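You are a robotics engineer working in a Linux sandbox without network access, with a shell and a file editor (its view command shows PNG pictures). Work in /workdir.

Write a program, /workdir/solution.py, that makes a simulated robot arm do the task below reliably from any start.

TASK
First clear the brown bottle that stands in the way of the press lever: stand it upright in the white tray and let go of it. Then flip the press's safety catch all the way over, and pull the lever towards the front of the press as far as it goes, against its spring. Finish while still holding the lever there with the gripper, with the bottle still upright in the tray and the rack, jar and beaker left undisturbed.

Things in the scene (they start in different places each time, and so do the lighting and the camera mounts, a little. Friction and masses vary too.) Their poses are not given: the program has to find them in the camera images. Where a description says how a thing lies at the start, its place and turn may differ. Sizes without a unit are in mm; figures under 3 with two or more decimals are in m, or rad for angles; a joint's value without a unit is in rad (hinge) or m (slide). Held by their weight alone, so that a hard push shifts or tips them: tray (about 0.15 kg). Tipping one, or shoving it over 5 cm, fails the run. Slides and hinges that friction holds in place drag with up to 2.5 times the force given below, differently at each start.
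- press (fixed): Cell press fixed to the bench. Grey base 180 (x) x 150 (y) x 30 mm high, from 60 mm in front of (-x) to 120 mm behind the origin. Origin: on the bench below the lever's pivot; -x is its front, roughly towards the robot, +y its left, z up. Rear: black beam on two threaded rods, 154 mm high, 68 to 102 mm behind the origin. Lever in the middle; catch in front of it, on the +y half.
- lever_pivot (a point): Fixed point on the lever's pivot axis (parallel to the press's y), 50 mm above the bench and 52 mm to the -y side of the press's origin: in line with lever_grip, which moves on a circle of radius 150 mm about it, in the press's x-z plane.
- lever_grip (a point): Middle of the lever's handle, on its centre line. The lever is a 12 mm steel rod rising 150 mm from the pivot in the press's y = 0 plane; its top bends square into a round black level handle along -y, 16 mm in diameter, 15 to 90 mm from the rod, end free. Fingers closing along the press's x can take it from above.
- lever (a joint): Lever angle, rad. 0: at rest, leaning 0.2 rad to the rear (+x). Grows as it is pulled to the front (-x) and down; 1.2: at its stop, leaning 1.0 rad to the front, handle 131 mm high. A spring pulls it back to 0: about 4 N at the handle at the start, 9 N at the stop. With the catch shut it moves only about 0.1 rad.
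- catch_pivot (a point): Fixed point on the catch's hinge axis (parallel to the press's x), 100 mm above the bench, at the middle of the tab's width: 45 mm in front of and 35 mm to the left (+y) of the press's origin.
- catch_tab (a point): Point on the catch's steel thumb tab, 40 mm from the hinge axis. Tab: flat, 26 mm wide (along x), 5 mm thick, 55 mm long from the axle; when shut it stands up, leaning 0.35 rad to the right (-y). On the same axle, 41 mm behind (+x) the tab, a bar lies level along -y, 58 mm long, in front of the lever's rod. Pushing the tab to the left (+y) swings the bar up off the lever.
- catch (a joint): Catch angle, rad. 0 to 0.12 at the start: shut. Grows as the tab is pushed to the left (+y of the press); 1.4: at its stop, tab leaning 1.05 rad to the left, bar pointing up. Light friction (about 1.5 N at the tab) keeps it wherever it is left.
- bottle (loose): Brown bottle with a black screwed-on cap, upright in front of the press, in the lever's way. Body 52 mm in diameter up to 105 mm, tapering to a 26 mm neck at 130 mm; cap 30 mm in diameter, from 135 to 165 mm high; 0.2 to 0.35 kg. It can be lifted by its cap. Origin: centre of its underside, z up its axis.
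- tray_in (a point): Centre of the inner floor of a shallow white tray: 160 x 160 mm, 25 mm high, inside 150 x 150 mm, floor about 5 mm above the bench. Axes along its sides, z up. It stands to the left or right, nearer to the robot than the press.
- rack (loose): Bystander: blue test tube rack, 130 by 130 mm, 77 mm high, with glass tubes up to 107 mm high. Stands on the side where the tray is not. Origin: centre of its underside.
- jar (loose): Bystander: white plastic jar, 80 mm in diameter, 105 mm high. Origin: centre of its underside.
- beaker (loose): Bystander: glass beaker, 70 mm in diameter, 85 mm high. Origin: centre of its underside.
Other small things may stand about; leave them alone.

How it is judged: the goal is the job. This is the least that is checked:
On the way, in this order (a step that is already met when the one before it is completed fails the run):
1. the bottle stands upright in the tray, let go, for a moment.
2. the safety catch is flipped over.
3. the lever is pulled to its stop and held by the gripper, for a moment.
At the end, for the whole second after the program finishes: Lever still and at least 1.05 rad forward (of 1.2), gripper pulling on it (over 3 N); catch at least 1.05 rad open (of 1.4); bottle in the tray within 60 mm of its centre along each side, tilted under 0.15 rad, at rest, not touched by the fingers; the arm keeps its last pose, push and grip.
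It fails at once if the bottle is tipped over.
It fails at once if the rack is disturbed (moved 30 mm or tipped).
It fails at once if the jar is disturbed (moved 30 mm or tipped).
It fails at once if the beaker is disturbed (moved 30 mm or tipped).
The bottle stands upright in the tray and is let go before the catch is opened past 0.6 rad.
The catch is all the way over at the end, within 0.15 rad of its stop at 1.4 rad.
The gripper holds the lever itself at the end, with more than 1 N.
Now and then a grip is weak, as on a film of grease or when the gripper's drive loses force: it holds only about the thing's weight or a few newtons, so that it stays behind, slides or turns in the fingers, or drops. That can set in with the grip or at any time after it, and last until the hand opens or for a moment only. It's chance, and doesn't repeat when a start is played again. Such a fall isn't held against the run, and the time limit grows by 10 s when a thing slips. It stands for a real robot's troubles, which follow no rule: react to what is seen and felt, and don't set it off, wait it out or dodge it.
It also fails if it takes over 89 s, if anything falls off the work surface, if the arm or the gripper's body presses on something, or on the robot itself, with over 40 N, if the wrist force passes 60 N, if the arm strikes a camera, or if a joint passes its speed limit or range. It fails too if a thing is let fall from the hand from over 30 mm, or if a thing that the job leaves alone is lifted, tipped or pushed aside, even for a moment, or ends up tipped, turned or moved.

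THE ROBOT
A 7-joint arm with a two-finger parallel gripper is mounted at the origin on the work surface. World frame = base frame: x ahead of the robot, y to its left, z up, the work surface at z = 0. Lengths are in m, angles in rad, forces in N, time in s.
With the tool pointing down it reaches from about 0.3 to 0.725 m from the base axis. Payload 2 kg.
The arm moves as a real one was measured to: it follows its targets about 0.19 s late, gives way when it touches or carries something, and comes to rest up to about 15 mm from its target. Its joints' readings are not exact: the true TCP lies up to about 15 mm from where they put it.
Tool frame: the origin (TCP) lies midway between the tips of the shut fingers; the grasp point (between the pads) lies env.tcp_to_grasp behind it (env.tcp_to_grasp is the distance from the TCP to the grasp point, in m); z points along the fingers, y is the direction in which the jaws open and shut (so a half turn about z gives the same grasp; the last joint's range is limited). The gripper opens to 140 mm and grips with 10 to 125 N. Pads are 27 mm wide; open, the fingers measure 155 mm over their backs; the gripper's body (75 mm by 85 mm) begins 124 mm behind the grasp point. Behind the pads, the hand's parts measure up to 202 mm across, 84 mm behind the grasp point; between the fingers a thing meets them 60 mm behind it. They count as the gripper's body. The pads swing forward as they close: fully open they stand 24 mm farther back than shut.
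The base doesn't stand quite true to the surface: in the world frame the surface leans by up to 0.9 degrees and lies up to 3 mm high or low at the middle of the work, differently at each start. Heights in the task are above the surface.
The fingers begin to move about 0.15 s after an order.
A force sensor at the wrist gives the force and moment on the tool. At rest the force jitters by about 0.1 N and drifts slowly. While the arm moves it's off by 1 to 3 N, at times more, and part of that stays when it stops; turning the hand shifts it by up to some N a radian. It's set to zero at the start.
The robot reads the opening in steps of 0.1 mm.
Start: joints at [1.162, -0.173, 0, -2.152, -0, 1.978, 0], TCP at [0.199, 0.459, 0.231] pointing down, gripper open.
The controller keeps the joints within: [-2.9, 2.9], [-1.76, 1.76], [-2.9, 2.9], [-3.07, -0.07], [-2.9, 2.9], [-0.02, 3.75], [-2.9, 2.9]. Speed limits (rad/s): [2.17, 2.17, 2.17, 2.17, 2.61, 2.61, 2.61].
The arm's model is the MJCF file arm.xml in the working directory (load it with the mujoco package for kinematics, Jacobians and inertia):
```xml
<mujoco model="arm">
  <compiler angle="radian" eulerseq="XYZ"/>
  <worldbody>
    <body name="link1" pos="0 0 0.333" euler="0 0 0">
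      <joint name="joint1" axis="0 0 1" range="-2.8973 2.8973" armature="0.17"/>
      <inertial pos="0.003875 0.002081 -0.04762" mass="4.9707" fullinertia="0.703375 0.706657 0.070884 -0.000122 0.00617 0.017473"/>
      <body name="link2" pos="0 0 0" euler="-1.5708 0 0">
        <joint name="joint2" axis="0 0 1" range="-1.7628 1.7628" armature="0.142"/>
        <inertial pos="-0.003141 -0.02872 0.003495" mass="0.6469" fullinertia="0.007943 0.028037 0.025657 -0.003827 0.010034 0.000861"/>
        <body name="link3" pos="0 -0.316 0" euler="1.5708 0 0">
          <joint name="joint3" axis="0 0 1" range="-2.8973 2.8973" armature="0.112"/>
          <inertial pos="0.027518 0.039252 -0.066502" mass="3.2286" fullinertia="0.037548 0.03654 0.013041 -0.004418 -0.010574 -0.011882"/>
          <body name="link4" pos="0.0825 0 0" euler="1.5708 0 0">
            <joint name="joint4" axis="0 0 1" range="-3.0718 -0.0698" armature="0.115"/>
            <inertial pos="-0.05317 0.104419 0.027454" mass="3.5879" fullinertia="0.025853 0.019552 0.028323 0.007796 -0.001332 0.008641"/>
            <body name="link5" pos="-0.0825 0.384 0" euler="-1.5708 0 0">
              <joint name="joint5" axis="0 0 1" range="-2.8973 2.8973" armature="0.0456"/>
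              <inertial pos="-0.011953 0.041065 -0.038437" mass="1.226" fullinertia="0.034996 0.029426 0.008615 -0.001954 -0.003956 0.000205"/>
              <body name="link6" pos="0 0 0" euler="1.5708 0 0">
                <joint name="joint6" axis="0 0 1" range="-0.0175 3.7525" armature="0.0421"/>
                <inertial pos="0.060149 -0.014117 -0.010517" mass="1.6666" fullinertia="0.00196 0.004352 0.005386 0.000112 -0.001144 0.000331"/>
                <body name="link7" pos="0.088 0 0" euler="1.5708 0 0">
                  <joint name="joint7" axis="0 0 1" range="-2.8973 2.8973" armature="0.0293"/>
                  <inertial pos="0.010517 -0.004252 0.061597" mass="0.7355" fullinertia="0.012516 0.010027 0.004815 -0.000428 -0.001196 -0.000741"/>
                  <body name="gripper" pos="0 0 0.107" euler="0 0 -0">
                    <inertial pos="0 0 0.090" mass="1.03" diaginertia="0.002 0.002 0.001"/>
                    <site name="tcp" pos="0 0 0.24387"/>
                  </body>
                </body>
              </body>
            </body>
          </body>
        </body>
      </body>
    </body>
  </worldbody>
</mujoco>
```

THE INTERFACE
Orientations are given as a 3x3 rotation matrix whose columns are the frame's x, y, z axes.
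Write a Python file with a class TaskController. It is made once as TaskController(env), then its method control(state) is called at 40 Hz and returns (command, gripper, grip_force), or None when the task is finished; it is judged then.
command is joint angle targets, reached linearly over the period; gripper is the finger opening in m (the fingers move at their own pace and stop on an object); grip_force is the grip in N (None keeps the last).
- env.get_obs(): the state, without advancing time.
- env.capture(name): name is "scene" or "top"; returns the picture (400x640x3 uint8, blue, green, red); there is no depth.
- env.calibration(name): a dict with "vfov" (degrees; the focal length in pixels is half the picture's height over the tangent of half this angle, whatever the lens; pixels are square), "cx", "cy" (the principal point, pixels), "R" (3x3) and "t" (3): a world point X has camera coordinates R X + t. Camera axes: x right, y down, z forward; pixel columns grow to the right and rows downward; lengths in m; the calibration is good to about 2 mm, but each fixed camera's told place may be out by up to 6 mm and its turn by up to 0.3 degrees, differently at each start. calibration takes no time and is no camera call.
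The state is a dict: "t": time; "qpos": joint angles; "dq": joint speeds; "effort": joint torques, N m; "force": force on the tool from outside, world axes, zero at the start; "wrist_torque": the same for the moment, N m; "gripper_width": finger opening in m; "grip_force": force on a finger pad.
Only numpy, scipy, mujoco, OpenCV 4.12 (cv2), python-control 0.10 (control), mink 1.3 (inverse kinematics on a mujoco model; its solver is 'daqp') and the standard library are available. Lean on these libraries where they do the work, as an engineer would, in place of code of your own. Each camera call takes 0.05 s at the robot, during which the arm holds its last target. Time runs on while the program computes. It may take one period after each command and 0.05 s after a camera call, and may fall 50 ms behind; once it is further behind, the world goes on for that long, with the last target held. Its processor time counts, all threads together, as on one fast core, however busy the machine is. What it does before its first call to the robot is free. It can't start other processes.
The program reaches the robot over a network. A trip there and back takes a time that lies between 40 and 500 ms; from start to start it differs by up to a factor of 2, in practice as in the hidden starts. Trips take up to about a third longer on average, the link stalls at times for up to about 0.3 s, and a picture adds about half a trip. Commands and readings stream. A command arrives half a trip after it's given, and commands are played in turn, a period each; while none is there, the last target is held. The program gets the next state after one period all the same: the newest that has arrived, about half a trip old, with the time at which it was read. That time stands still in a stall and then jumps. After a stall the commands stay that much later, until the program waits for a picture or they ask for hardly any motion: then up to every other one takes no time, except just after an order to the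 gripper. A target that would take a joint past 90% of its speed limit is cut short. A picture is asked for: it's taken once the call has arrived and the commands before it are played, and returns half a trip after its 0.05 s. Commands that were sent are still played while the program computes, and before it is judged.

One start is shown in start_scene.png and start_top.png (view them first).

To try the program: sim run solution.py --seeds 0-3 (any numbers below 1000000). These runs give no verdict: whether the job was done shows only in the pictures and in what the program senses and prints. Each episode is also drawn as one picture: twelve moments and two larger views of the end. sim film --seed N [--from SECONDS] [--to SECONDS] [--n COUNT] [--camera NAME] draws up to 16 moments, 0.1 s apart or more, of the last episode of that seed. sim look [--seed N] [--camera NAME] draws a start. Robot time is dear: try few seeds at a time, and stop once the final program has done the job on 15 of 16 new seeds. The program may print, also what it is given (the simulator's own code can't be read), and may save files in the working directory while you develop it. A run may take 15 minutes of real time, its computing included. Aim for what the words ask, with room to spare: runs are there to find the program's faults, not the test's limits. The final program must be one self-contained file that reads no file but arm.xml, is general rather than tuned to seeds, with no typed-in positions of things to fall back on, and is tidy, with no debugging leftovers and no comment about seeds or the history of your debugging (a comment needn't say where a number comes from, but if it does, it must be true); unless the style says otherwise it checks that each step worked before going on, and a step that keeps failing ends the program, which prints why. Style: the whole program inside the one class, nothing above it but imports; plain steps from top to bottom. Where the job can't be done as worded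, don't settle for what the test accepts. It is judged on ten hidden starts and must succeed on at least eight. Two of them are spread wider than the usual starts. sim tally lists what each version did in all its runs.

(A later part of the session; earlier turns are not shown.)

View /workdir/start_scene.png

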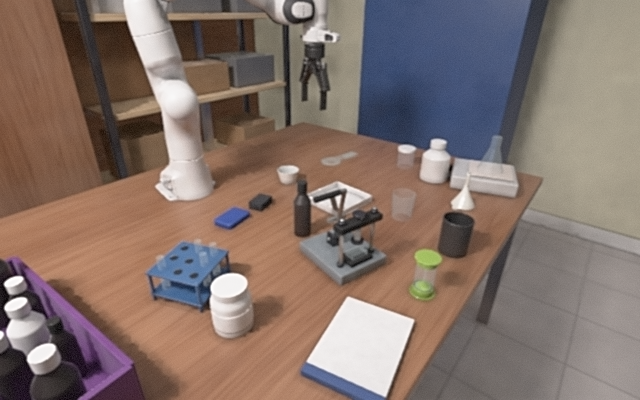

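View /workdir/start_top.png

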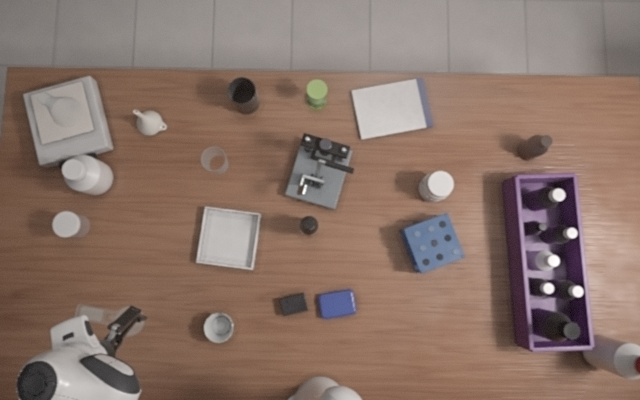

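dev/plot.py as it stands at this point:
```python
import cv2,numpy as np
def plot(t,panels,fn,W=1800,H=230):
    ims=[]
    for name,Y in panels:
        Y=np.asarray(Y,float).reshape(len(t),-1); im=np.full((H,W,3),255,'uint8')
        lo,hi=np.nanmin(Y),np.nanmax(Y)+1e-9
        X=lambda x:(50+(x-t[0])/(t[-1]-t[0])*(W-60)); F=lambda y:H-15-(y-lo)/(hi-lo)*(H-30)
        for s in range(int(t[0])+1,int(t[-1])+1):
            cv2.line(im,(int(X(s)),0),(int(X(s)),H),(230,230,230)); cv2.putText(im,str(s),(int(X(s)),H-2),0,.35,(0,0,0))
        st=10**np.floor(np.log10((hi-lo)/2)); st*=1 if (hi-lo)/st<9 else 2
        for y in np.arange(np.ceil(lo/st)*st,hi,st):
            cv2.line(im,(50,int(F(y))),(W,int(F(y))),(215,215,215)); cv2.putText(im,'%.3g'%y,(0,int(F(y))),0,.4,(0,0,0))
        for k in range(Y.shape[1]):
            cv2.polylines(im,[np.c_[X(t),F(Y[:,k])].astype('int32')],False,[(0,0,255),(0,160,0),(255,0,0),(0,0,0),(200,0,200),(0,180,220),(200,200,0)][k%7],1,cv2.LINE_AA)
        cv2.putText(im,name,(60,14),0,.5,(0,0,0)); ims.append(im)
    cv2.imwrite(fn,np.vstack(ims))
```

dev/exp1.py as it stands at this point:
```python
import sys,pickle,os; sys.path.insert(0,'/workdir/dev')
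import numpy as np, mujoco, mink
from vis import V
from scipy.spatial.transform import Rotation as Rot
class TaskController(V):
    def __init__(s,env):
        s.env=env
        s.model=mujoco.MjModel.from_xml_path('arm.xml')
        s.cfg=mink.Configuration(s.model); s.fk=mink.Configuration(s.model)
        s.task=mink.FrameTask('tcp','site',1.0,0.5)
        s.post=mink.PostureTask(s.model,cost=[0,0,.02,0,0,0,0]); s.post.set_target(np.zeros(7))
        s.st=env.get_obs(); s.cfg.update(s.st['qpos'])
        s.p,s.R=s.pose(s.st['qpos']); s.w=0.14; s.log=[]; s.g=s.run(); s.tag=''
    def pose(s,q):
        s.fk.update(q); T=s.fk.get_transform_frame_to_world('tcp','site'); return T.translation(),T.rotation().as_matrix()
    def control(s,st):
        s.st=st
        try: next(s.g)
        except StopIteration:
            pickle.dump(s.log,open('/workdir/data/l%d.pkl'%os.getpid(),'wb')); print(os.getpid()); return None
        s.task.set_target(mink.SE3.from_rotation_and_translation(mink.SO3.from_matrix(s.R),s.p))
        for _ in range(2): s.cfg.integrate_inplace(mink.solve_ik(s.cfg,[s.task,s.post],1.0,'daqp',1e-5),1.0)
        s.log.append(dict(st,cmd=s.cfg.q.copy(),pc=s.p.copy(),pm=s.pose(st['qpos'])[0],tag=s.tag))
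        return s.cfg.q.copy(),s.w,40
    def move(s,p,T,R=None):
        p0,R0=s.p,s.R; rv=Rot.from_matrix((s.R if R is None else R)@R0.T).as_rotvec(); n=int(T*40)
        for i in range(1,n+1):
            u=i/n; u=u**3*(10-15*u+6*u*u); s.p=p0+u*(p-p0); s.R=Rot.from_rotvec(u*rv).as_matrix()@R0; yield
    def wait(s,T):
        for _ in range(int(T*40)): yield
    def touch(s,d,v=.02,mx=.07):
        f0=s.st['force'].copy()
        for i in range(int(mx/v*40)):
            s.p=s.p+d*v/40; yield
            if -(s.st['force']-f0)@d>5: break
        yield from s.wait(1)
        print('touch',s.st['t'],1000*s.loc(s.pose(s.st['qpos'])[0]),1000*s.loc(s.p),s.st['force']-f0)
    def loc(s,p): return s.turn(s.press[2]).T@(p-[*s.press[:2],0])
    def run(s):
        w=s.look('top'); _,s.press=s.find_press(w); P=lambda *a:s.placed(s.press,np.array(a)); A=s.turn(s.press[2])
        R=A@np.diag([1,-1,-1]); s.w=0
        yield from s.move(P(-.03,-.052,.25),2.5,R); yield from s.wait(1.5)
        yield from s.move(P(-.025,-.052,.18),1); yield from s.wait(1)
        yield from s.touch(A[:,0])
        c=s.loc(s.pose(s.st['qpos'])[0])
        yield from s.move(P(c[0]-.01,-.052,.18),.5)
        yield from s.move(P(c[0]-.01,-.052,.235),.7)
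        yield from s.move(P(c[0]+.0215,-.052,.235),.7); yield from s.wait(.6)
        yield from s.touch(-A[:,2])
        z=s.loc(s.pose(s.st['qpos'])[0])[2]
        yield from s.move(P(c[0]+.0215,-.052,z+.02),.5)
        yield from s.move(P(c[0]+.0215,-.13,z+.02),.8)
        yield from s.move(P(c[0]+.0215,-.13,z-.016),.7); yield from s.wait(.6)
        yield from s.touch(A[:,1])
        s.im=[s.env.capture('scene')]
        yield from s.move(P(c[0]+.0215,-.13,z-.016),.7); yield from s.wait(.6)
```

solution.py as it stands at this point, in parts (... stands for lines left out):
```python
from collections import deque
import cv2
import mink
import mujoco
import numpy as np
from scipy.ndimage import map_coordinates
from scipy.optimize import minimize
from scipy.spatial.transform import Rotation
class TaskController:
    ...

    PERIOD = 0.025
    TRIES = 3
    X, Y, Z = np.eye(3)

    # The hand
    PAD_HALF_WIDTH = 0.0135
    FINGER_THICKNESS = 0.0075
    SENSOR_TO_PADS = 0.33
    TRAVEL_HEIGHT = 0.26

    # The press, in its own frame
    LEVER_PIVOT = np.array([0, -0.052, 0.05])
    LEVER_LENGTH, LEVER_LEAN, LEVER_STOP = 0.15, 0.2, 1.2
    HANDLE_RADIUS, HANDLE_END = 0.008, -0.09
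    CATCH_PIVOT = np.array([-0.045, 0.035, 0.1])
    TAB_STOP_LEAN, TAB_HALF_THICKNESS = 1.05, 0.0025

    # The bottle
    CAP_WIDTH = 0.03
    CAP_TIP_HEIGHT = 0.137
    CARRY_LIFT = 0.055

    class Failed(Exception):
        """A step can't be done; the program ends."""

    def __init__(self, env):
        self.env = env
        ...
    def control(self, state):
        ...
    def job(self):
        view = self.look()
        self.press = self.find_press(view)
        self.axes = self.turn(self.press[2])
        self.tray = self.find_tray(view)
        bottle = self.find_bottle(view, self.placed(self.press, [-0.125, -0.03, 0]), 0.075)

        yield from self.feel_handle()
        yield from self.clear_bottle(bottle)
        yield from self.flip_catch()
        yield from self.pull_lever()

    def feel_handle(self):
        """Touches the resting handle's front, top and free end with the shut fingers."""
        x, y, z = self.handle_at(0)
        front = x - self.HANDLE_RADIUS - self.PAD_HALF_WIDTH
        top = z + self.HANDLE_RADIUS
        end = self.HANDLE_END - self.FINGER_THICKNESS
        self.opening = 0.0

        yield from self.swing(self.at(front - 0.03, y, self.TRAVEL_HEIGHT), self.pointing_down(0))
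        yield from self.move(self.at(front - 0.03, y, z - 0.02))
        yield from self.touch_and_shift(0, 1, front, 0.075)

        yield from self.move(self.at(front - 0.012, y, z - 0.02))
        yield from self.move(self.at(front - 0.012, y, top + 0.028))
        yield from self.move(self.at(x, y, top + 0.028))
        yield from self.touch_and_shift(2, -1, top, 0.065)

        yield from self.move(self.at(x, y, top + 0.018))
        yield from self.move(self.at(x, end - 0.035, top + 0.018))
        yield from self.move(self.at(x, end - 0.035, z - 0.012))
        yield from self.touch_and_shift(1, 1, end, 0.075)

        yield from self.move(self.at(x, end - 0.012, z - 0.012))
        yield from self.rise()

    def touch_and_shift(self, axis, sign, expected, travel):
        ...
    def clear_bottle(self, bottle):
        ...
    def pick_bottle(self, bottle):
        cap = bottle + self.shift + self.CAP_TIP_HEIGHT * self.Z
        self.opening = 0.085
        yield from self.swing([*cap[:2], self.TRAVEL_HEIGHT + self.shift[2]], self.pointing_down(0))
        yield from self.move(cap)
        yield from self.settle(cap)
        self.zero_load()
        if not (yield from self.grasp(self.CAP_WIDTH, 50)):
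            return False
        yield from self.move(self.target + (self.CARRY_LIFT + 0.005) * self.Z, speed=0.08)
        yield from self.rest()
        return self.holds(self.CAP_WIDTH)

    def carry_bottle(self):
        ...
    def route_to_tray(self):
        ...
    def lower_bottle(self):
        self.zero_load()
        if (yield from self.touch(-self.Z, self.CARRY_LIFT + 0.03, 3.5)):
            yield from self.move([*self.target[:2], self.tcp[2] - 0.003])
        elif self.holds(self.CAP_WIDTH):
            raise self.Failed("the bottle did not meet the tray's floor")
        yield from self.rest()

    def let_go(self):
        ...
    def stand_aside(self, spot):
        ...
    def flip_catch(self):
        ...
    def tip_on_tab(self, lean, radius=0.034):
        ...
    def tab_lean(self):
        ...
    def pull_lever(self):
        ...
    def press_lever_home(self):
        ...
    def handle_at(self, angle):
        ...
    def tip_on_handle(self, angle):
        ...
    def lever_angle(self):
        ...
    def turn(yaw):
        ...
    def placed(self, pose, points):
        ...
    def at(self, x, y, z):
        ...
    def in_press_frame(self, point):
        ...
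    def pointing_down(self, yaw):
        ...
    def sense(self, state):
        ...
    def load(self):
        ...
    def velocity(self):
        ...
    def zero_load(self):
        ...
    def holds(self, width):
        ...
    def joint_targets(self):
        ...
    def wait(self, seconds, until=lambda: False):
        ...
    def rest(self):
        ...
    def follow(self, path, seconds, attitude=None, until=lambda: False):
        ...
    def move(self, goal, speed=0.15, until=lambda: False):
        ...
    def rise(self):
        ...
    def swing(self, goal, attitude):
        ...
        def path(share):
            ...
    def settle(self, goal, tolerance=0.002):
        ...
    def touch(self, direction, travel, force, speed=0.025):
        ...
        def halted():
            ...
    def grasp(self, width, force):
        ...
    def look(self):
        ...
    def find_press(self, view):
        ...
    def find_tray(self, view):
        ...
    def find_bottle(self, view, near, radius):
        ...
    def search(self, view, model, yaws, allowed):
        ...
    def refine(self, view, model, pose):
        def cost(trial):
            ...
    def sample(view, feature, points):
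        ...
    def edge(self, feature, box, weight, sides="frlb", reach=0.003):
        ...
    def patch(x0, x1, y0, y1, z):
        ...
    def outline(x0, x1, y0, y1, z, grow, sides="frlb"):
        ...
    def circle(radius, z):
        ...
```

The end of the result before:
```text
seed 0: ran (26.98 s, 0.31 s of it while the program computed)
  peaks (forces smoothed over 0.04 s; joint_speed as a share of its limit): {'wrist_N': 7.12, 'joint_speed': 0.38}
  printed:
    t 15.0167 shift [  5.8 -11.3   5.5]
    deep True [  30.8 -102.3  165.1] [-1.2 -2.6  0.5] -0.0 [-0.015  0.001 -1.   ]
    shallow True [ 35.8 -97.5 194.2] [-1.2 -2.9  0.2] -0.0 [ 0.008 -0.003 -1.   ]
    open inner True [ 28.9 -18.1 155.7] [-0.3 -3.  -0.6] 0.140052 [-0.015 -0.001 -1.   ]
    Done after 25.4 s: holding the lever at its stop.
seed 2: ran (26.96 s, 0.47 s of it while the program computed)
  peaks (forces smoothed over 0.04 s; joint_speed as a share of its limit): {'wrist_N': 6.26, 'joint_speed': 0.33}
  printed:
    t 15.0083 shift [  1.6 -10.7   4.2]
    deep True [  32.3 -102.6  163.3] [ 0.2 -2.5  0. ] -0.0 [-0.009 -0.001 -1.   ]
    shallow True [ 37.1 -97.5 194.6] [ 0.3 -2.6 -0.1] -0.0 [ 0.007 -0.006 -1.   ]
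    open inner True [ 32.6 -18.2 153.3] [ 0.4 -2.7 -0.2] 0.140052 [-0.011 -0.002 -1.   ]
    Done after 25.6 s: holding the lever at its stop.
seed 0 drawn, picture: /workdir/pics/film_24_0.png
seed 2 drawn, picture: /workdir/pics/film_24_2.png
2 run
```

```bash
cd /workdir; sed -i 's/FINGER_THICKNESS = 0.0075/FINGER_THICKNESS = 0.0085/; s/end - 0.035/end - 0.04/g; s/touch_and_shift(1, 1, end, 0.075)/touch_and_shift(1, 1, end, 0.085)/' solution.py
cat > dev/logged.py <<'E'
import sys,pickle,os; sys.path.insert(0,'/workdir')
import numpy as np, solution
B=solution.TaskController
r=lambda a,k=1000:np.round(np.asarray(a)*k,1).tolist()
class TaskController(B):
    def __init__(s,env):
        s.log=[]; s.views=[]; super().__init__(env)
    def control(s,st):
        o=super().control(st)
        if hasattr(s,'axes'): s.log.append(dict(st,pc=s.in_press_frame(s.target),pm=s.in_press_frame(s.tcp),load=s.load@s.axes,op=s.opening))
        if o is None:
            pickle.dump(dict(log=s.log,views=s.views,press=s.press,tray=s.tray,shift=s.shift),open('/workdir/data/l%d.pkl'%os.getpid(),'wb')); print('FILE',os.getpid())
        return o
    def find_bottle(s,v,near,rad):
        s.views.append((v,near,rad)); b=super().find_bottle(v,near,rad)
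        print('bottle',r(b),'rel near',r(b-near)[:2],'rel tray',r(b[:2]-s.tray[:2])); return b
    def tab_lean(s):
        a=super().tab_lean(); print('  tab',round(a,2),r(s.in_press_frame(s.tcp)),r(s.load@s.axes,1)); return a
def wrap(n):
    def f(s,*a,**k):
        o=yield from getattr(B,n)(s,*a,**k)
        print('%5.1f'%s.state['t'],n,o,'tcp',r(s.in_press_frame(s.tcp)),'load',r(s.load@s.axes,1),'w',r(s.state['gripper_width']),
              r(s.shift@s.axes) if n=='feel_handle' else round(s.lever_angle(),2) if 'lever' in n else '')
        return o
    setattr(TaskController,n,f)
for n in 'feel_handle settle grasp pick_bottle carry_bottle lower_bottle flip_catch press_lever_home'.split(): wrap(n)
E
cat > dev/go.sh <<'E'
sim run dev/logged.py --seeds $1 > dev/o.txt; awk '/^seed.*:/{s=$2;sub(":","",s)} /FILE/{system("mv data/l"$2".pkl data/run"s".pkl")}' dev/o.txt; grep -v FILE dev/o.txt
E
cat > dev/pl.py <<'E'
import sys;sys.path.insert(0,'dev')
from plot import *;import pickle
L=pickle.load(open(f'data/run{sys.argv[1]}.pkl','rb'))['log'];g=lambda k:np.array([l[k] for l in L])
t=g('t');m=(t>float(sys.argv[2]))&(t<float(sys.argv[3]))
plot(t[m],[('pc,pm',1000*(np.c_[g('pc'),g('pm')])[m]),('pm-pc',np.clip(1000*(g('pm')-g('pc'))[m],-45,45)),('load',g('load')[m]),('F',g('force')[m]),('w,grip',np.c_[1000*g('gripper_width'),g('grip_force')][m])],'dev/z.png')
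E
sh dev/go.sh 0-2
```

```text
seed 0: ran (51.68 s, 0.35 s of it while the program computed)
  peaks (forces smoothed over 0.04 s; joint_speed as a share of its limit): {'wrist_N': 17.63, 'joint_speed': 0.53}
  printed:
    bottle [465.8, -107.8, 0.0] rel near [11.0, 9.9] rel tray [-14.7, 253.6]
     15.4 feel_handle None tcp [32.7, -109.5, 228.5] load [-0.1, 0.0, -0.9] w -0.0 [5.7, -10.3, 5.6]
     18.5 settle None tcp [-118.1, -18.5, 137.1] load [0.0, 0.0, 0.1] w 85.0 
     19.4 grasp True tcp [-117.3, -18.5, 137.5] load [0.1, 0.4, -0.1] w 27.3 
     20.7 pick_bottle True tcp [-112.5, -18.7, 184.6] load [0.0, -0.0, -3.5] w 27.3 
     24.4 carry_bottle True tcp [-51.1, -258.5, 187.4] load [-0.1, -0.1, -3.5] w 27.3 
     27.5 lower_bottle None tcp [-51.5, -258.3, 141.1] load [-1.1, 2.0, 6.4] w 27.3 
    bottle [485.2, -352.0, 0.0] rel near [6.2, 4.3] rel tray [4.7, 9.4]
     34.1 settle None tcp [-47.5, -15.5, 131.6] load [0.1, 0.1, 3.3] w 0.0 
      tab 1.12 [-46.1, 57.7, 117.9] [-2.5, -1.9, 8.5]
     38.6 flip_catch None tcp [-43.4, 53.9, 233.7] load [-0.1, -0.0, 0.8] w -0.0 
     42.5 settle None tcp [27.5, -50.9, 176.3] load [-0.0, 0.1, 0.2] w 55.0 
     43.2 grasp True tcp [29.1, -51.2, 176.5] load [-0.1, 1.3, 0.1] w 13.9 
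     50.3 press_lever_home True tcp [-125.7, -47.0, 109.2] load [14.6, 5.4, 10.7] w 13.9 1.22
    Done after 50.3 s: holding the lever at its stop.
seed 1: ran (51.49 s, 0.6 s of it while the program computed)
  peaks (forces smoothed over 0.04 s; joint_speed as a share of its limit): {'wrist_N': 19.42, 'joint_speed': 0.53}
  printed:
    bottle [519.9, -76.2, 0.0] rel near [4.7, -6.4] rel tray [69.8, -351.5]
     15.4 feel_handle None tcp [29.2, -109.3, 223.9] load [-0.1, 0.0, -1.0] w -0.0 [7.9, -22.1, 3.2]
     18.6 settle None tcp [-124.5, -36.5, 136.7] load [-0.0, 0.0, 0.2] w 85.0 
     19.4 grasp True tcp [-123.7, -37.2, 137.2] load [-0.2, 0.6, 1.3] w 27.5 
     20.9 pick_bottle True tcp [-119.6, -39.8, 186.2] load [-0.1, 0.0, -2.6] w 27.5 
     25.6 carry_bottle True tcp [-53.9, 308.7, 189.9] load [0.2, 0.2, -3.1] w 27.5 
     28.6 lower_bottle None tcp [-50.8, 309.0, 143.0] load [-1.9, -0.5, 6.4] w 27.5 
    bottle [444.7, 261.1, 0.0] rel near [-3.1, -9.4] rel tray [-5.4, -14.2]
     34.8 settle None tcp [-47.2, -14.1, 131.2] load [-0.1, -0.1, 2.5] w 0.0 
      tab 1.11 [-40.8, 54.6, 116.9] [-1.7, -1.2, 9.6]
     39.5 flip_catch None tcp [-37.3, 49.3, 227.6] load [-0.1, 0.1, 0.7] w -0.0 
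     42.6 settle None tcp [27.5, -50.5, 175.7] load [0.1, 0.4, 0.3] w 55.0 
     43.4 grasp True tcp [28.6, -50.7, 175.9] load [0.1, 1.1, 0.8] w 14.3 
     50.1 press_lever_home True tcp [-127.7, -48.1, 109.7] load [13.7, 7.4, 13.4] w 14.0 1.23
    Done after 50.1 s: holding the lever at its stop.
seed 2: ran (53.27 s, 0.47 s of it while the program computed)
  peaks (forces smoothed over 0.04 s; joint_speed as a share of its limit): {'wrist_N': 17.9, 'joint_speed': 0.59}
  printed:
    bottle [569.2, -20.8, 0.0] rel near [5.8, 4.4] rel tray [81.7, 285.9]
     15.3 feel_handle None tcp [27.7, -109.9, 231.7] load [0.0, 0.0, -0.4] w -0.0 [1.6, -9.6, 4.2]
     19.9 settle None tcp [-119.0, -26.4, 137.4] load [0.0, 0.0, -0.1] w 85.0 
     20.7 grasp True tcp [-118.1, -26.3, 137.9] load [-0.2, -0.1, -0.3] w 27.2 
     22.1 pick_bottle True tcp [-110.6, -27.8, 188.9] load [0.0, -0.0, -2.4] w 27.2 
     25.8 carry_bottle True tcp [-242.5, -292.1, 192.2] load [-0.2, -0.2, -2.5] w 27.2 
     29.1 lower_bottle None tcp [-242.0, -292.7, 140.0] load [-0.7, 2.5, 7.0] w 27.2 
    bottle [492.1, -298.3, 0.0] rel near [6.3, 3.8] rel tray [4.6, 8.4]
     35.5 settle None tcp [-47.5, -15.8, 130.8] load [0.2, 0.2, 2.5] w 0.0 
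      tab 1.11 [-42.3, 56.7, 117.8] [-1.7, -1.9, 8.7]
     40.3 flip_catch None tcp [-39.6, 51.6, 201.7] load [-0.1, 0.0, -0.5] w -0.0 
     44.0 settle None tcp [27.7, -52.2, 175.0] load [0.1, 0.3, 0.3] w 55.0 
     44.8 grasp True tcp [29.1, -52.2, 175.3] load [0.4, 0.1, -1.4] w 14.3 
     51.9 press_lever_home True tcp [-124.8, -49.9, 106.1] load [15.4, 4.7, 9.7] w 14.0 1.2
    Done after 51.9 s: holding the lever at its stop.
seed 0 drawn, picture: /workdir/pics/film_27_0.png
seed 1 drawn, picture: /workdir/pics/film_27_1.png
seed 2 drawn, picture: /workdir/pics/film_27_2.png
3 run
```

View /workdir/pics/film_27_1.png

```bash
cd /workdir; python dev/pl.py 1 16 52; sim film --seed 1 --from 35 --to 51 --n 12
```

View /workdir/dev/z.png

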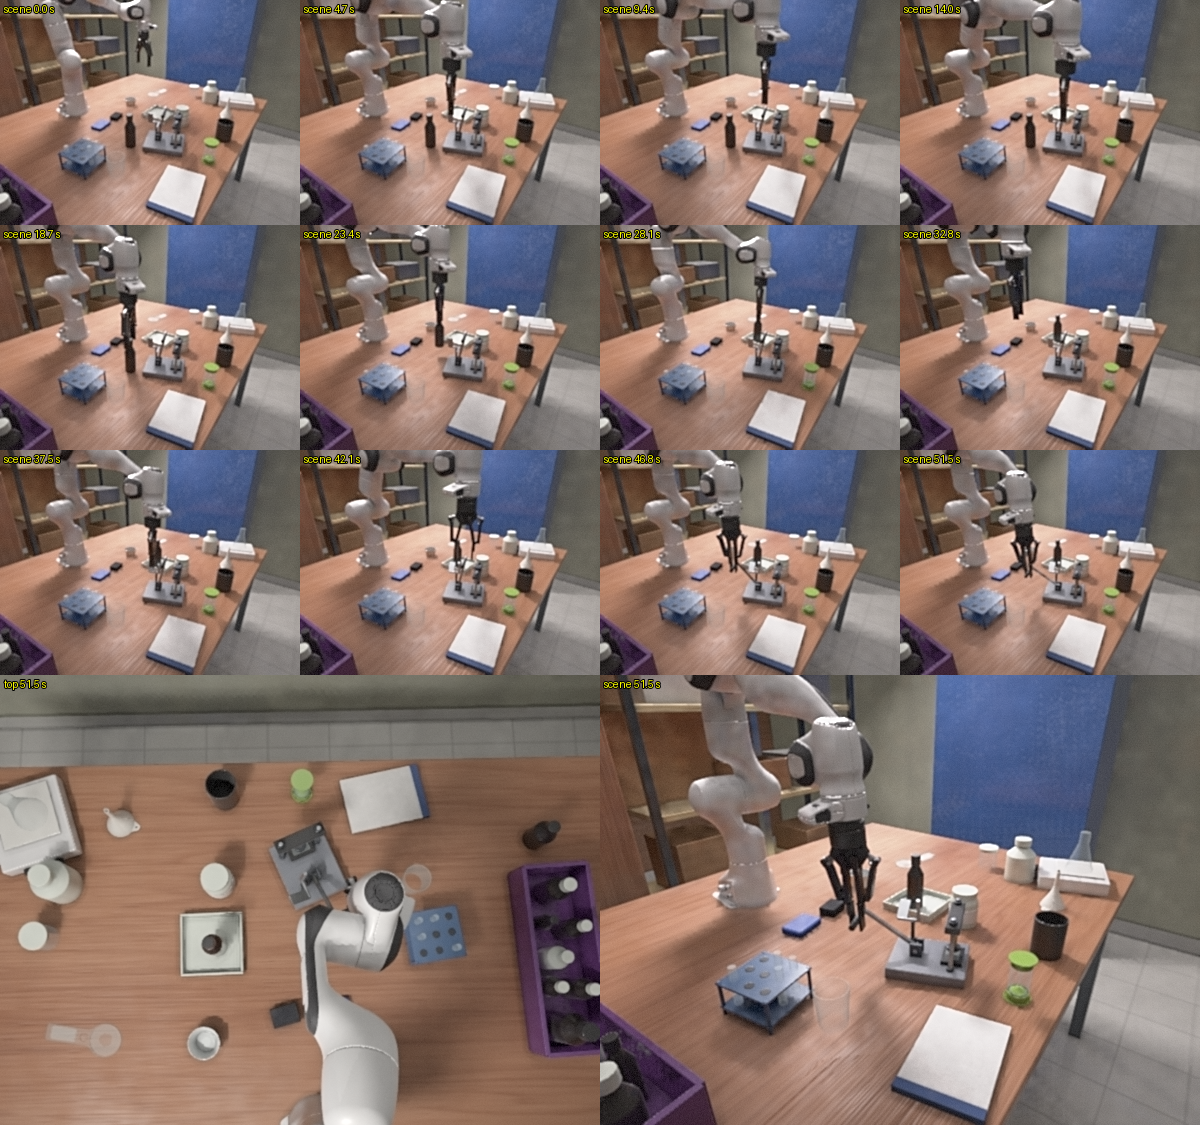

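```text
picture: /workdir/pics/part_0_1.png
```

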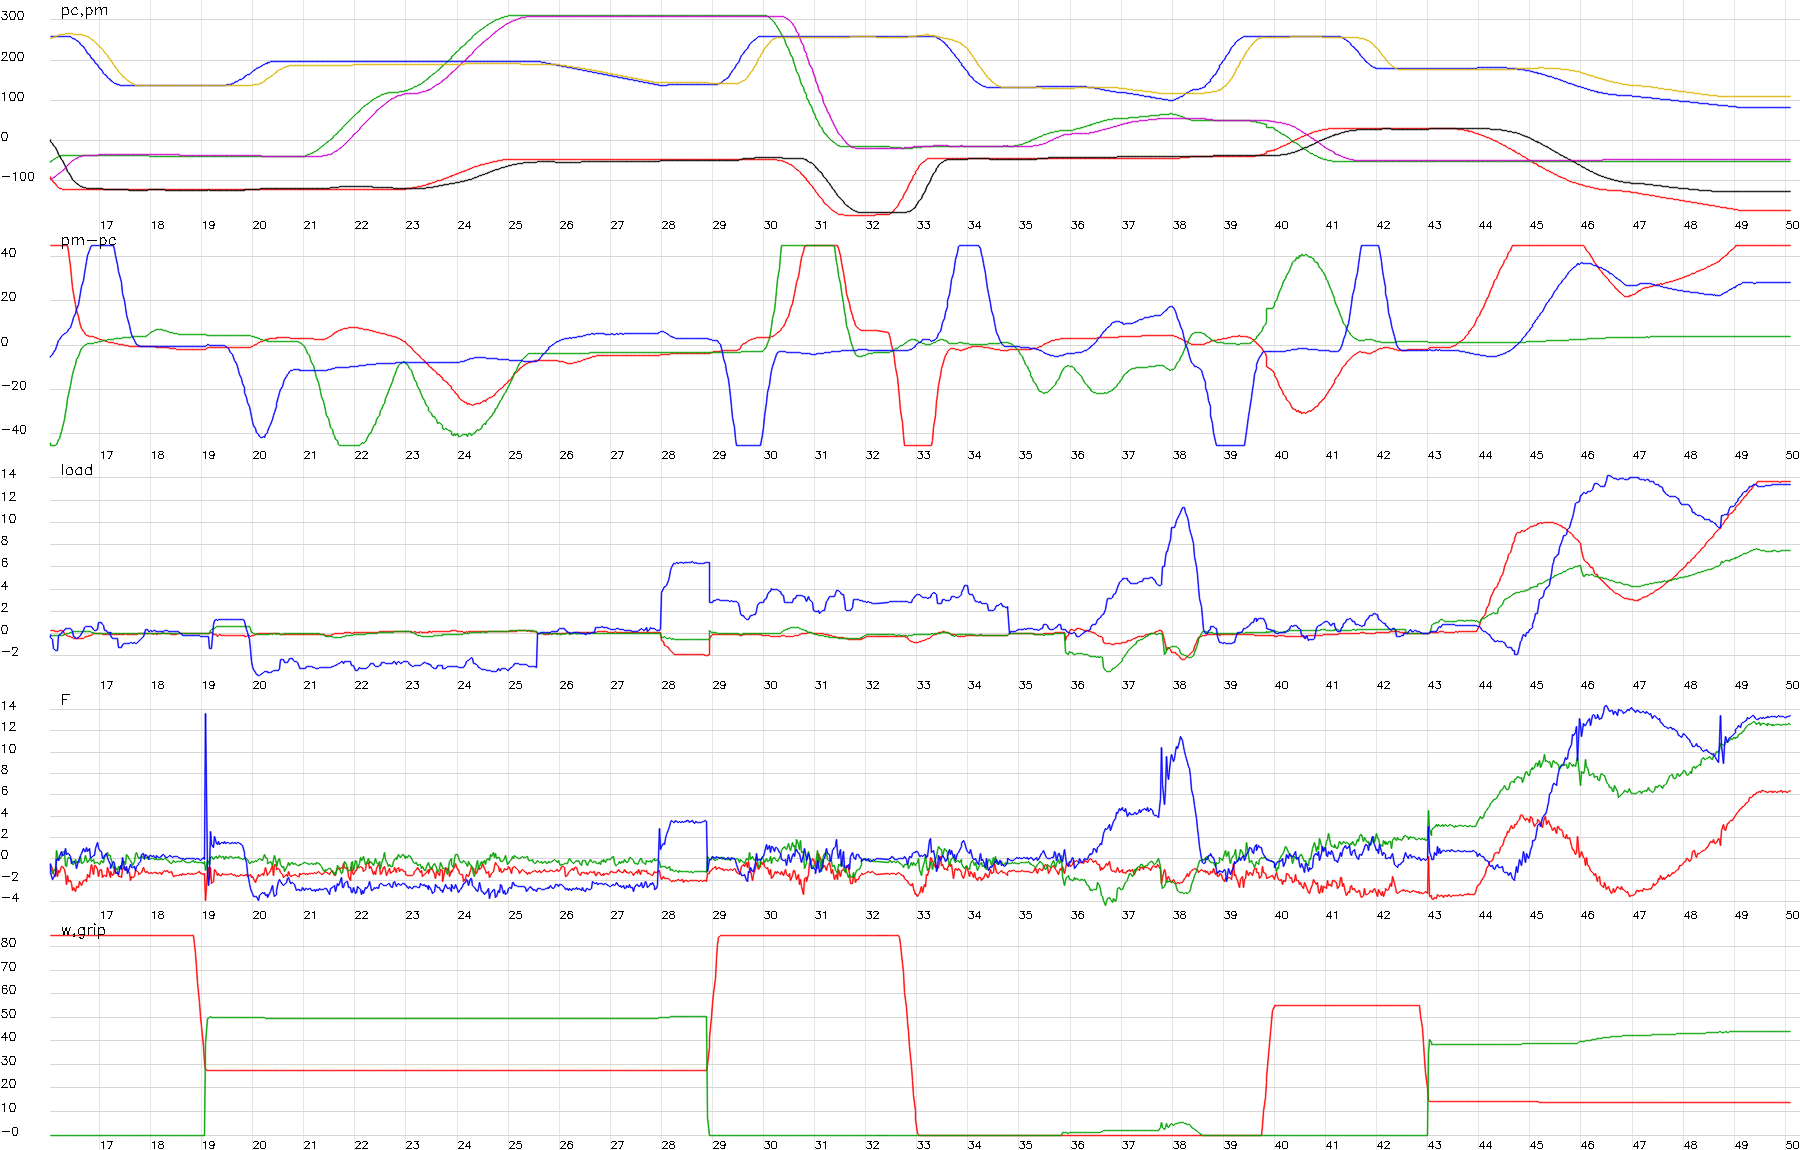

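```bash
cd /workdir; cat > dev/bv.py <<'E'
import sys,pickle,cv2,numpy as np; sys.path.insert(0,'.')
import solution
s=object.__new__(solution.TaskController); T=[]
for k in sys.argv[1:]:
  d=pickle.load(open(f'data/run{k}.pkl','rb'))
  for v,near,rad in d['views'][1:]:
    try: b=s.find_bottle(v,near,rad)
    except Exception as e: print(k,e); b=near*[1,1,0]
    print(k,(1000*(b-near))[:2].round(1))
    c=v['camera']; f=200/np.tan(np.radians(c['vfov'])/2)
    pr=lambda P:(lambda q:f*q[...,:2]/q[...,2:]+[c['cx'],c['cy']])(P@c['R'].T+c['t'])
    K=6; im=cv2.cvtColor(cv2.resize(np.clip(np.exp(v['light']*.7)*130,0,255).astype('uint8'),None,fx=K,fy=K,interpolation=cv2.INTER_CUBIC),cv2.COLOR_GRAY2BGR)
    for r,z in((.026,.005),(.026,.11),(.015,.17)):
        for u in (pr(b+s.circle(r,z))+.5)*K-.5: cv2.circle(im,(int(u[0]),int(u[1])),1,(0,255,0),-1)
    u=(pr(b)*K).astype(int); T.append(im[u[1]-200:u[1]+200,u[0]-200:u[0]+200])
while len(T)%4: T.append(T[0]*0)
cv2.imwrite('dev/z2.png',np.vstack([np.hstack(T[i:i+4]) for i in range(0,len(T),4)]))
E
python dev/bv.py 0 1 2
```

View /workdir/dev/z2.png

View /workdir/pics/part_0_1.png

```text
0 [6.2 4.3]
1 [-3.1 -9.4]
2 [6.3 3.8]
```

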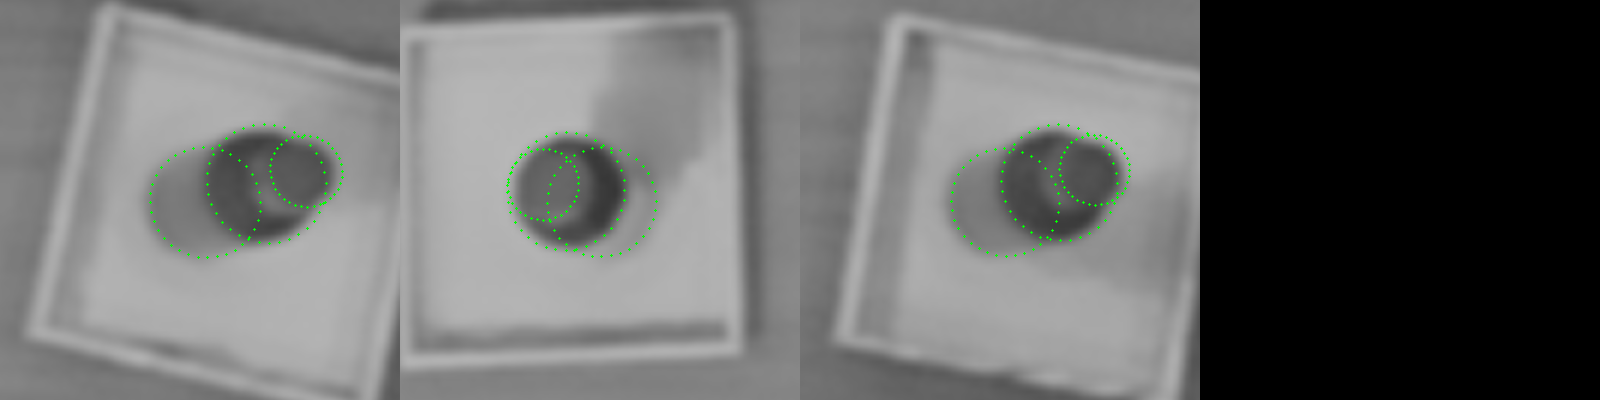

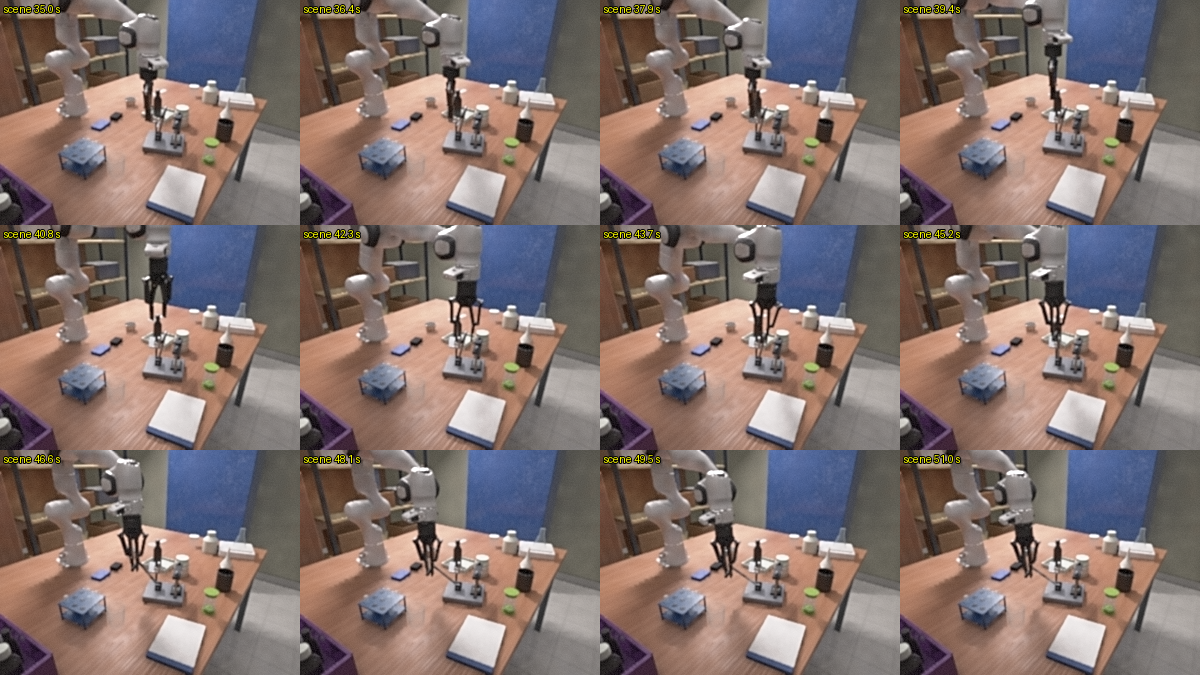

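```bash
cd /workdir; sed -i 's/CARRY_LIFT = 0.055/CARRY_LIFT = 0.066/; s/(self.CARRY_LIFT + 0.005) \* self.Z/self.CARRY_LIFT * self.Z/; s/self.CARRY_LIFT + 0.03, 3.5/self.CARRY_LIFT + 0.02, 3.5/' solution.py; sh dev/go.sh 6-8,11,13-15,18 | grep -v settle
```

```text
seed 6: ran (50.03 s, 0.37 s of it while the program computed)
  peaks (forces smoothed over 0.04 s; joint_speed as a share of its limit): {'wrist_N': 20.85, 'joint_speed': 0.5}
  printed:
    bottle [449.7, -91.7, 0.0] rel near [9.3, 4.0] rel tray [41.0, 174.2]
     15.4 feel_handle None tcp [32.7, -110.4, 226.8] load [-0.1, 0.1, -0.9] w -0.0 [9.0, -7.3, 6.0]
     20.1 grasp True tcp [-115.0, -28.0, 137.6] load [-0.3, -0.1, 1.4] w 27.5 
     21.7 pick_bottle True tcp [-108.8, -30.9, 192.4] load [-0.0, -0.0, -2.0] w 27.5 
     24.1 carry_bottle True tcp [-193.5, -184.5, 195.3] load [-0.3, -0.1, -2.1] w 27.5 
     27.4 lower_bottle None tcp [-194.4, -183.6, 142.8] load [-0.3, 2.2, 6.0] w 27.5 
    bottle [413.3, -258.3, 0.0] rel near [6.2, 2.7] rel tray [4.6, 7.6]
      tab 1.11 [-41.2, 56.8, 117.6] [-2.1, -1.8, 9.2]
     38.2 flip_catch None tcp [-37.4, 52.2, 233.3] load [-0.0, 0.1, 0.9] w -0.0 
     41.9 grasp True tcp [29.1, -50.4, 176.3] load [-0.2, 1.1, 0.3] w 14.4 
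     48.7 press_lever_home True tcp [-127.2, -46.3, 111.3] load [14.0, 8.9, 14.6] w 14.0 1.23
    Done after 48.7 s: holding the lever at its stop.
seed 7: ran (52.08 s, 0.35 s of it while the program computed)
  peaks (forces smoothed over 0.04 s; joint_speed as a share of its limit): {'wrist_N': 17.68, 'joint_speed': 0.52}
  printed:
    bottle [493.1, 34.2, 0.0] rel near [8.1, 7.2] rel tray [100.2, -297.7]
     15.7 feel_handle None tcp [31.4, -107.9, 217.1] load [-0.1, 0.1, -1.0] w -0.0 [12.9, -0.5, 4.9]
     20.3 grasp True tcp [-123.7, -20.1, 137.1] load [-0.1, 0.1, 0.3] w 27.5 
     21.8 pick_bottle True tcp [-117.4, -15.0, 192.3] load [0.1, -0.0, -2.6] w 27.5 
     25.5 carry_bottle True tcp [-378.2, 154.0, 195.5] load [-0.1, 0.2, -2.1] w 27.5 
     28.7 lower_bottle None tcp [-378.1, 154.6, 145.2] load [-0.0, -2.3, 6.2] w 27.5 
    bottle [387.4, 316.3, 0.0] rel near [-2.7, -9.2] rel tray [-5.4, -15.6]
      tab 1.11 [-48.5, 56.1, 117.6] [-3.4, -4.6, 11.6]
     39.8 flip_catch None tcp [-47.9, 52.3, 234.0] load [-0.1, -0.1, 1.1] w -0.0 
     44.0 grasp True tcp [29.5, -51.0, 176.8] load [-0.8, -0.1, 0.6] w 13.9 
     50.7 press_lever_home True tcp [-127.5, -45.6, 108.5] load [14.5, -3.8, 11.6] w 13.9 1.23
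    Done after 50.7 s: holding the lever at its stop.
seed 8: ran (49.18 s, 0.42 s of it while the program computed)
  peaks (forces smoothed over 0.04 s; joint_speed as a share of its limit): {'wrist_N': 18.95, 'joint_speed': 0.49}
  printed:
    bottle [460.6, -25.8, 0.0] rel near [10.5, -6.2] rel tray [-23.5, 169.6]
     15.4 feel_handle None tcp [32.6, -110.7, 217.5] load [-0.1, 0.0, -1.4] w -0.0 [7.9, -5.8, 4.0]
     19.4 grasp True tcp [-117.6, -39.4, 137.8] load [-0.0, -0.2, 0.5] w 27.3 
     20.8 pick_bottle True tcp [-113.1, -41.2, 191.9] load [-0.1, -0.1, -2.4] w 27.3 
     23.2 carry_bottle True tcp [-147.3, -203.7, 194.8] load [-0.2, -0.1, -2.4] w 27.3 
     26.5 lower_bottle None tcp [-147.9, -203.2, 143.2] load [-0.7, 2.4, 6.7] w 27.3 
    bottle [485.7, -186.7, 0.0] rel near [4.1, 4.7] rel tray [1.6, 8.7]
      tab 1.12 [-41.7, 56.2, 117.1] [-1.8, -1.9, 8.9]
     37.3 flip_catch None tcp [-38.1, 51.5, 233.3] load [-0.1, 0.0, 1.2] w -0.0 
     40.9 grasp True tcp [29.2, -51.0, 176.5] load [-0.5, 1.0, 0.5] w 14.1 
     47.8 press_lever_home True tcp [-126.4, -48.9, 108.7] load [14.6, 7.1, 11.6] w 14.0 1.22
    Done after 47.8 s: holding the lever at its stop.
seed 11: ran (51.82 s, 0.4 s of it while the program computed)
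  peaks (forces smoothed over 0.04 s; joint_speed as a share of its limit): {'wrist_N': 18.35, 'joint_speed': 0.53}
  printed:
    bottle [456.0, 4.6, 0.0] rel near [7.1, 11.7] rel tray [-106.7, -274.6]
     16.0 feel_handle None tcp [31.8, -107.5, 227.5] load [-0.0, 0.1, 0.1] w -0.0 [16.9, 2.7, 2.7]
     20.5 grasp True tcp [-126.6, -16.7, 137.5] load [-0.1, 0.3, 0.1] w 27.3 
     22.0 pick_bottle True tcp [-120.9, -12.3, 192.4] load [0.1, -0.0, -2.3] w 27.5 
     25.6 carry_bottle True tcp [-209.5, 261.0, 195.3] load [0.0, 0.1, -2.5] w 27.5 
     28.8 lower_bottle None tcp [-209.8, 260.5, 142.6] load [-0.4, -1.5, 5.6] w 27.5 
    bottle [552.7, 264.4, 0.0] rel near [-6.7, -10.3] rel tray [-10.1, -14.8]
      tab 1.16 [-48.8, 55.2, 115.1] [-2.8, -3.4, 8.7]
     39.4 flip_catch None tcp [-47.8, 52.1, 222.1] load [-0.1, -0.1, 0.3] w -0.0 
     43.6 grasp True tcp [29.5, -50.7, 177.0] load [-0.9, 0.1, 0.9] w 13.9 
     50.5 press_lever_home True tcp [-126.8, -44.7, 107.5] load [15.6, -3.6, 10.5] w 13.9 1.22
    Done after 50.5 s: holding the lever at its stop.
seed 13: ran (50.15 s, 0.48 s of it while the program computed)
  peaks (forces smoothed over 0.04 s; joint_speed as a share of its limit): {'wrist_N': 17.02, 'joint_speed': 0.53}
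  printed:
    bottle [506.5, 82.2, 0.0] rel near [-3.8, 12.9] rel tray [69.4, -137.8]
     15.2 feel_handle None tcp [32.0, -110.3, 228.4] load [-0.0, 0.0, 0.1] w -0.0 [5.6, -9.2, 4.0]
     19.8 grasp True tcp [-129.5, -17.8, 137.2] load [-0.2, 0.1, 0.9] w 27.5 
     21.2 pick_bottle True tcp [-122.0, -16.8, 193.5] load [-0.0, -0.0, -1.9] w 26.9 
     23.6 carry_bottle True tcp [-191.1, 121.2, 196.2] load [-0.0, 0.2, -2.0] w 26.9 
     27.0 lower_bottle None tcp [-200.0, 117.0, 148.0] load [-2.1, -2.4, 8.0] w 26.9 
    bottle [431.2, 211.4, 0.0] rel near [-3.5, -4.6] rel tray [-5.9, -8.6]
      tab 1.11 [-50.8, 55.5, 117.3] [-3.5, -2.4, 8.2]
     37.6 flip_catch None tcp [-48.9, 51.0, 232.7] load [-0.1, -0.0, -0.1] w -0.0 
     41.7 grasp True tcp [29.2, -49.9, 176.3] load [-0.3, 0.5, 0.1] w 13.9 
     48.8 press_lever_home True tcp [-126.0, -46.9, 108.8] load [13.7, 4.1, 11.3] w 13.9 1.22
    Done after 48.8 s: holding the lever at its stop.
seed 14: ran (51.17 s, 0.32 s of it while the program computed)
  peaks (forces smoothed over 0.04 s; joint_speed as a share of its limit): {'wrist_N': 18.13, 'joint_speed': 0.6}
  printed:
    bottle [565.3, 33.2, 0.0] rel near [6.0, 0.1] rel tray [59.8, -185.0]
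     15.2 feel_handle None tcp [27.0, -110.1, 229.4] load [0.0, -0.0, -0.1] w -0.0 [8.9, -14.1, 6.2]
     19.7 grasp True tcp [-119.9, -31.3, 136.9] load [-0.2, 0.0, 0.5] w 27.3 
     21.2 pick_bottle True tcp [-112.5, -32.7, 194.1] load [-0.1, -0.1, -1.9] w 27.3 
     23.7 carry_bottle True tcp [-130.1, 160.6, 196.5] load [0.1, 0.1, -2.2] w 27.3 
     27.2 lower_bottle None tcp [-139.2, 159.3, 140.3] load [-1.9, -0.4, 6.3] w 27.3 
    bottle [502.0, 209.3, 0.0] rel near [-1.0, -5.1] rel tray [-3.5, -8.9]
      tab 1.16 [-41.6, 58.5, 116.8] [-0.8, -1.3, 8.6]
     38.5 flip_catch None tcp [-39.8, 53.4, 232.8] load [-0.1, 0.1, 0.5] w 0.0 
     42.9 grasp True tcp [29.0, -52.7, 175.4] load [-0.2, 0.6, -1.7] w 14.4 
     49.8 press_lever_home True tcp [-125.1, -48.1, 108.6] load [14.4, 5.4, 11.3] w 14.0 1.21
    Done after 49.8 s: holding the lever at its stop.
seed 15: ran (50.79 s, 0.37 s of it while the program computed)
  peaks (forces smoothed over 0.04 s; joint_speed as a share of its limit): {'wrist_N': 18.42, 'joint_speed': 0.52}
  printed:
    bottle [419.7, 22.4, 0.0] rel near [-6.1, -17.6] rel tray [31.1, -227.6]
     15.8 feel_handle None tcp [31.8, -107.6, 222.8] load [-0.0, 0.0, -0.4] w -0.0 [14.7, -5.2, 0.8]
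     20.4 grasp True tcp [-121.3, -48.8, 136.7] load [-0.2, 0.1, 0.8] w 27.5 
     21.9 pick_bottle True tcp [-115.3, -44.9, 191.2] load [-0.0, -0.0, -2.6] w 27.5 
     24.8 carry_bottle True tcp [-265.7, 123.8, 194.3] load [-0.1, 0.2, -2.9] w 27.5 
     28.1 lower_bottle None tcp [-265.6, 124.1, 144.2] load [-0.5, -2.8, 8.4] w 27.5 
    bottle [382.2, 236.6, 0.0] rel near [-2.9, -8.0] rel tray [-6.3, -13.4]
      tab 1.13 [-48.9, 55.4, 116.6] [-3.5, -3.8, 10.7]
     38.4 flip_catch None tcp [-47.8, 52.5, 222.2] load [-0.1, -0.1, 0.4] w -0.0 
     42.6 grasp True tcp [29.3, -50.8, 177.4] load [-0.8, 0.2, 1.1] w 13.7 
     49.4 press_lever_home True tcp [-127.6, -44.5, 108.6] load [15.3, -3.7, 11.2] w 13.9 1.24
    Done after 49.4 s: holding the lever at its stop.
seed 18: ran (49.27 s, 0.33 s of it while the program computed)
  peaks (forces smoothed over 0.04 s; joint_speed as a share of its limit): {'wrist_N': 17.14, 'joint_speed': 0.52}
  printed:
    bottle [449.2, 103.2, 0.0] rel near [11.2, -4.1] rel tray [73.5, -141.7]
     14.9 feel_handle None tcp [32.4, -108.9, 226.0] load [-0.0, 0.0, -0.4] w -0.0 [10.3, -7.3, 7.2]
     19.5 grasp True tcp [-113.5, -33.1, 137.4] load [0.1, 0.3, 0.0] w 29.0 
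     20.9 pick_bottle True tcp [-107.0, -30.8, 191.8] load [0.1, -0.1, -2.7] w 27.2 
     23.1 carry_bottle True tcp [-198.8, 99.7, 194.6] load [0.0, 0.2, -2.9] w 27.2 
     26.4 lower_bottle None tcp [-207.3, 92.8, 142.2] load [-1.1, -2.2, 6.7] w 27.2 
    bottle [371.8, 231.9, 0.0] rel near [-0.9, -8.1] rel tray [-3.9, -13.0]
      tab 1.16 [-50.5, 55.1, 115.3] [-2.9, -2.8, 8.8]
     36.9 flip_catch None tcp [-48.8, 51.2, 233.0] load [-0.1, -0.0, 0.8] w -0.0 
     40.9 grasp True tcp [29.3, -51.0, 176.9] load [-0.4, 0.4, 0.6] w 13.7 
     47.9 press_lever_home True tcp [-125.5, -47.2, 106.9] load [15.7, -1.7, 9.0] w 13.9 1.21
    Done after 47.9 s: holding the lever at its stop.
seed 6 drawn, picture: /workdir/pics/film_35_6.png
seed 7 drawn, picture: /workdir/pics/film_35_7.png
seed 8 drawn, picture: /workdir/pics/film_35_8.png
seed 11 drawn, picture: /workdir/pics/film_35_11.png
seed 13 drawn, picture: /workdir/pics/film_35_13.png
seed 14 drawn, picture: /workdir/pics/film_35_14.png
seed 15 drawn, picture: /workdir/pics/film_35_15.png
seed 18 drawn, picture: /workdir/pics/film_35_18.png
8 run
```

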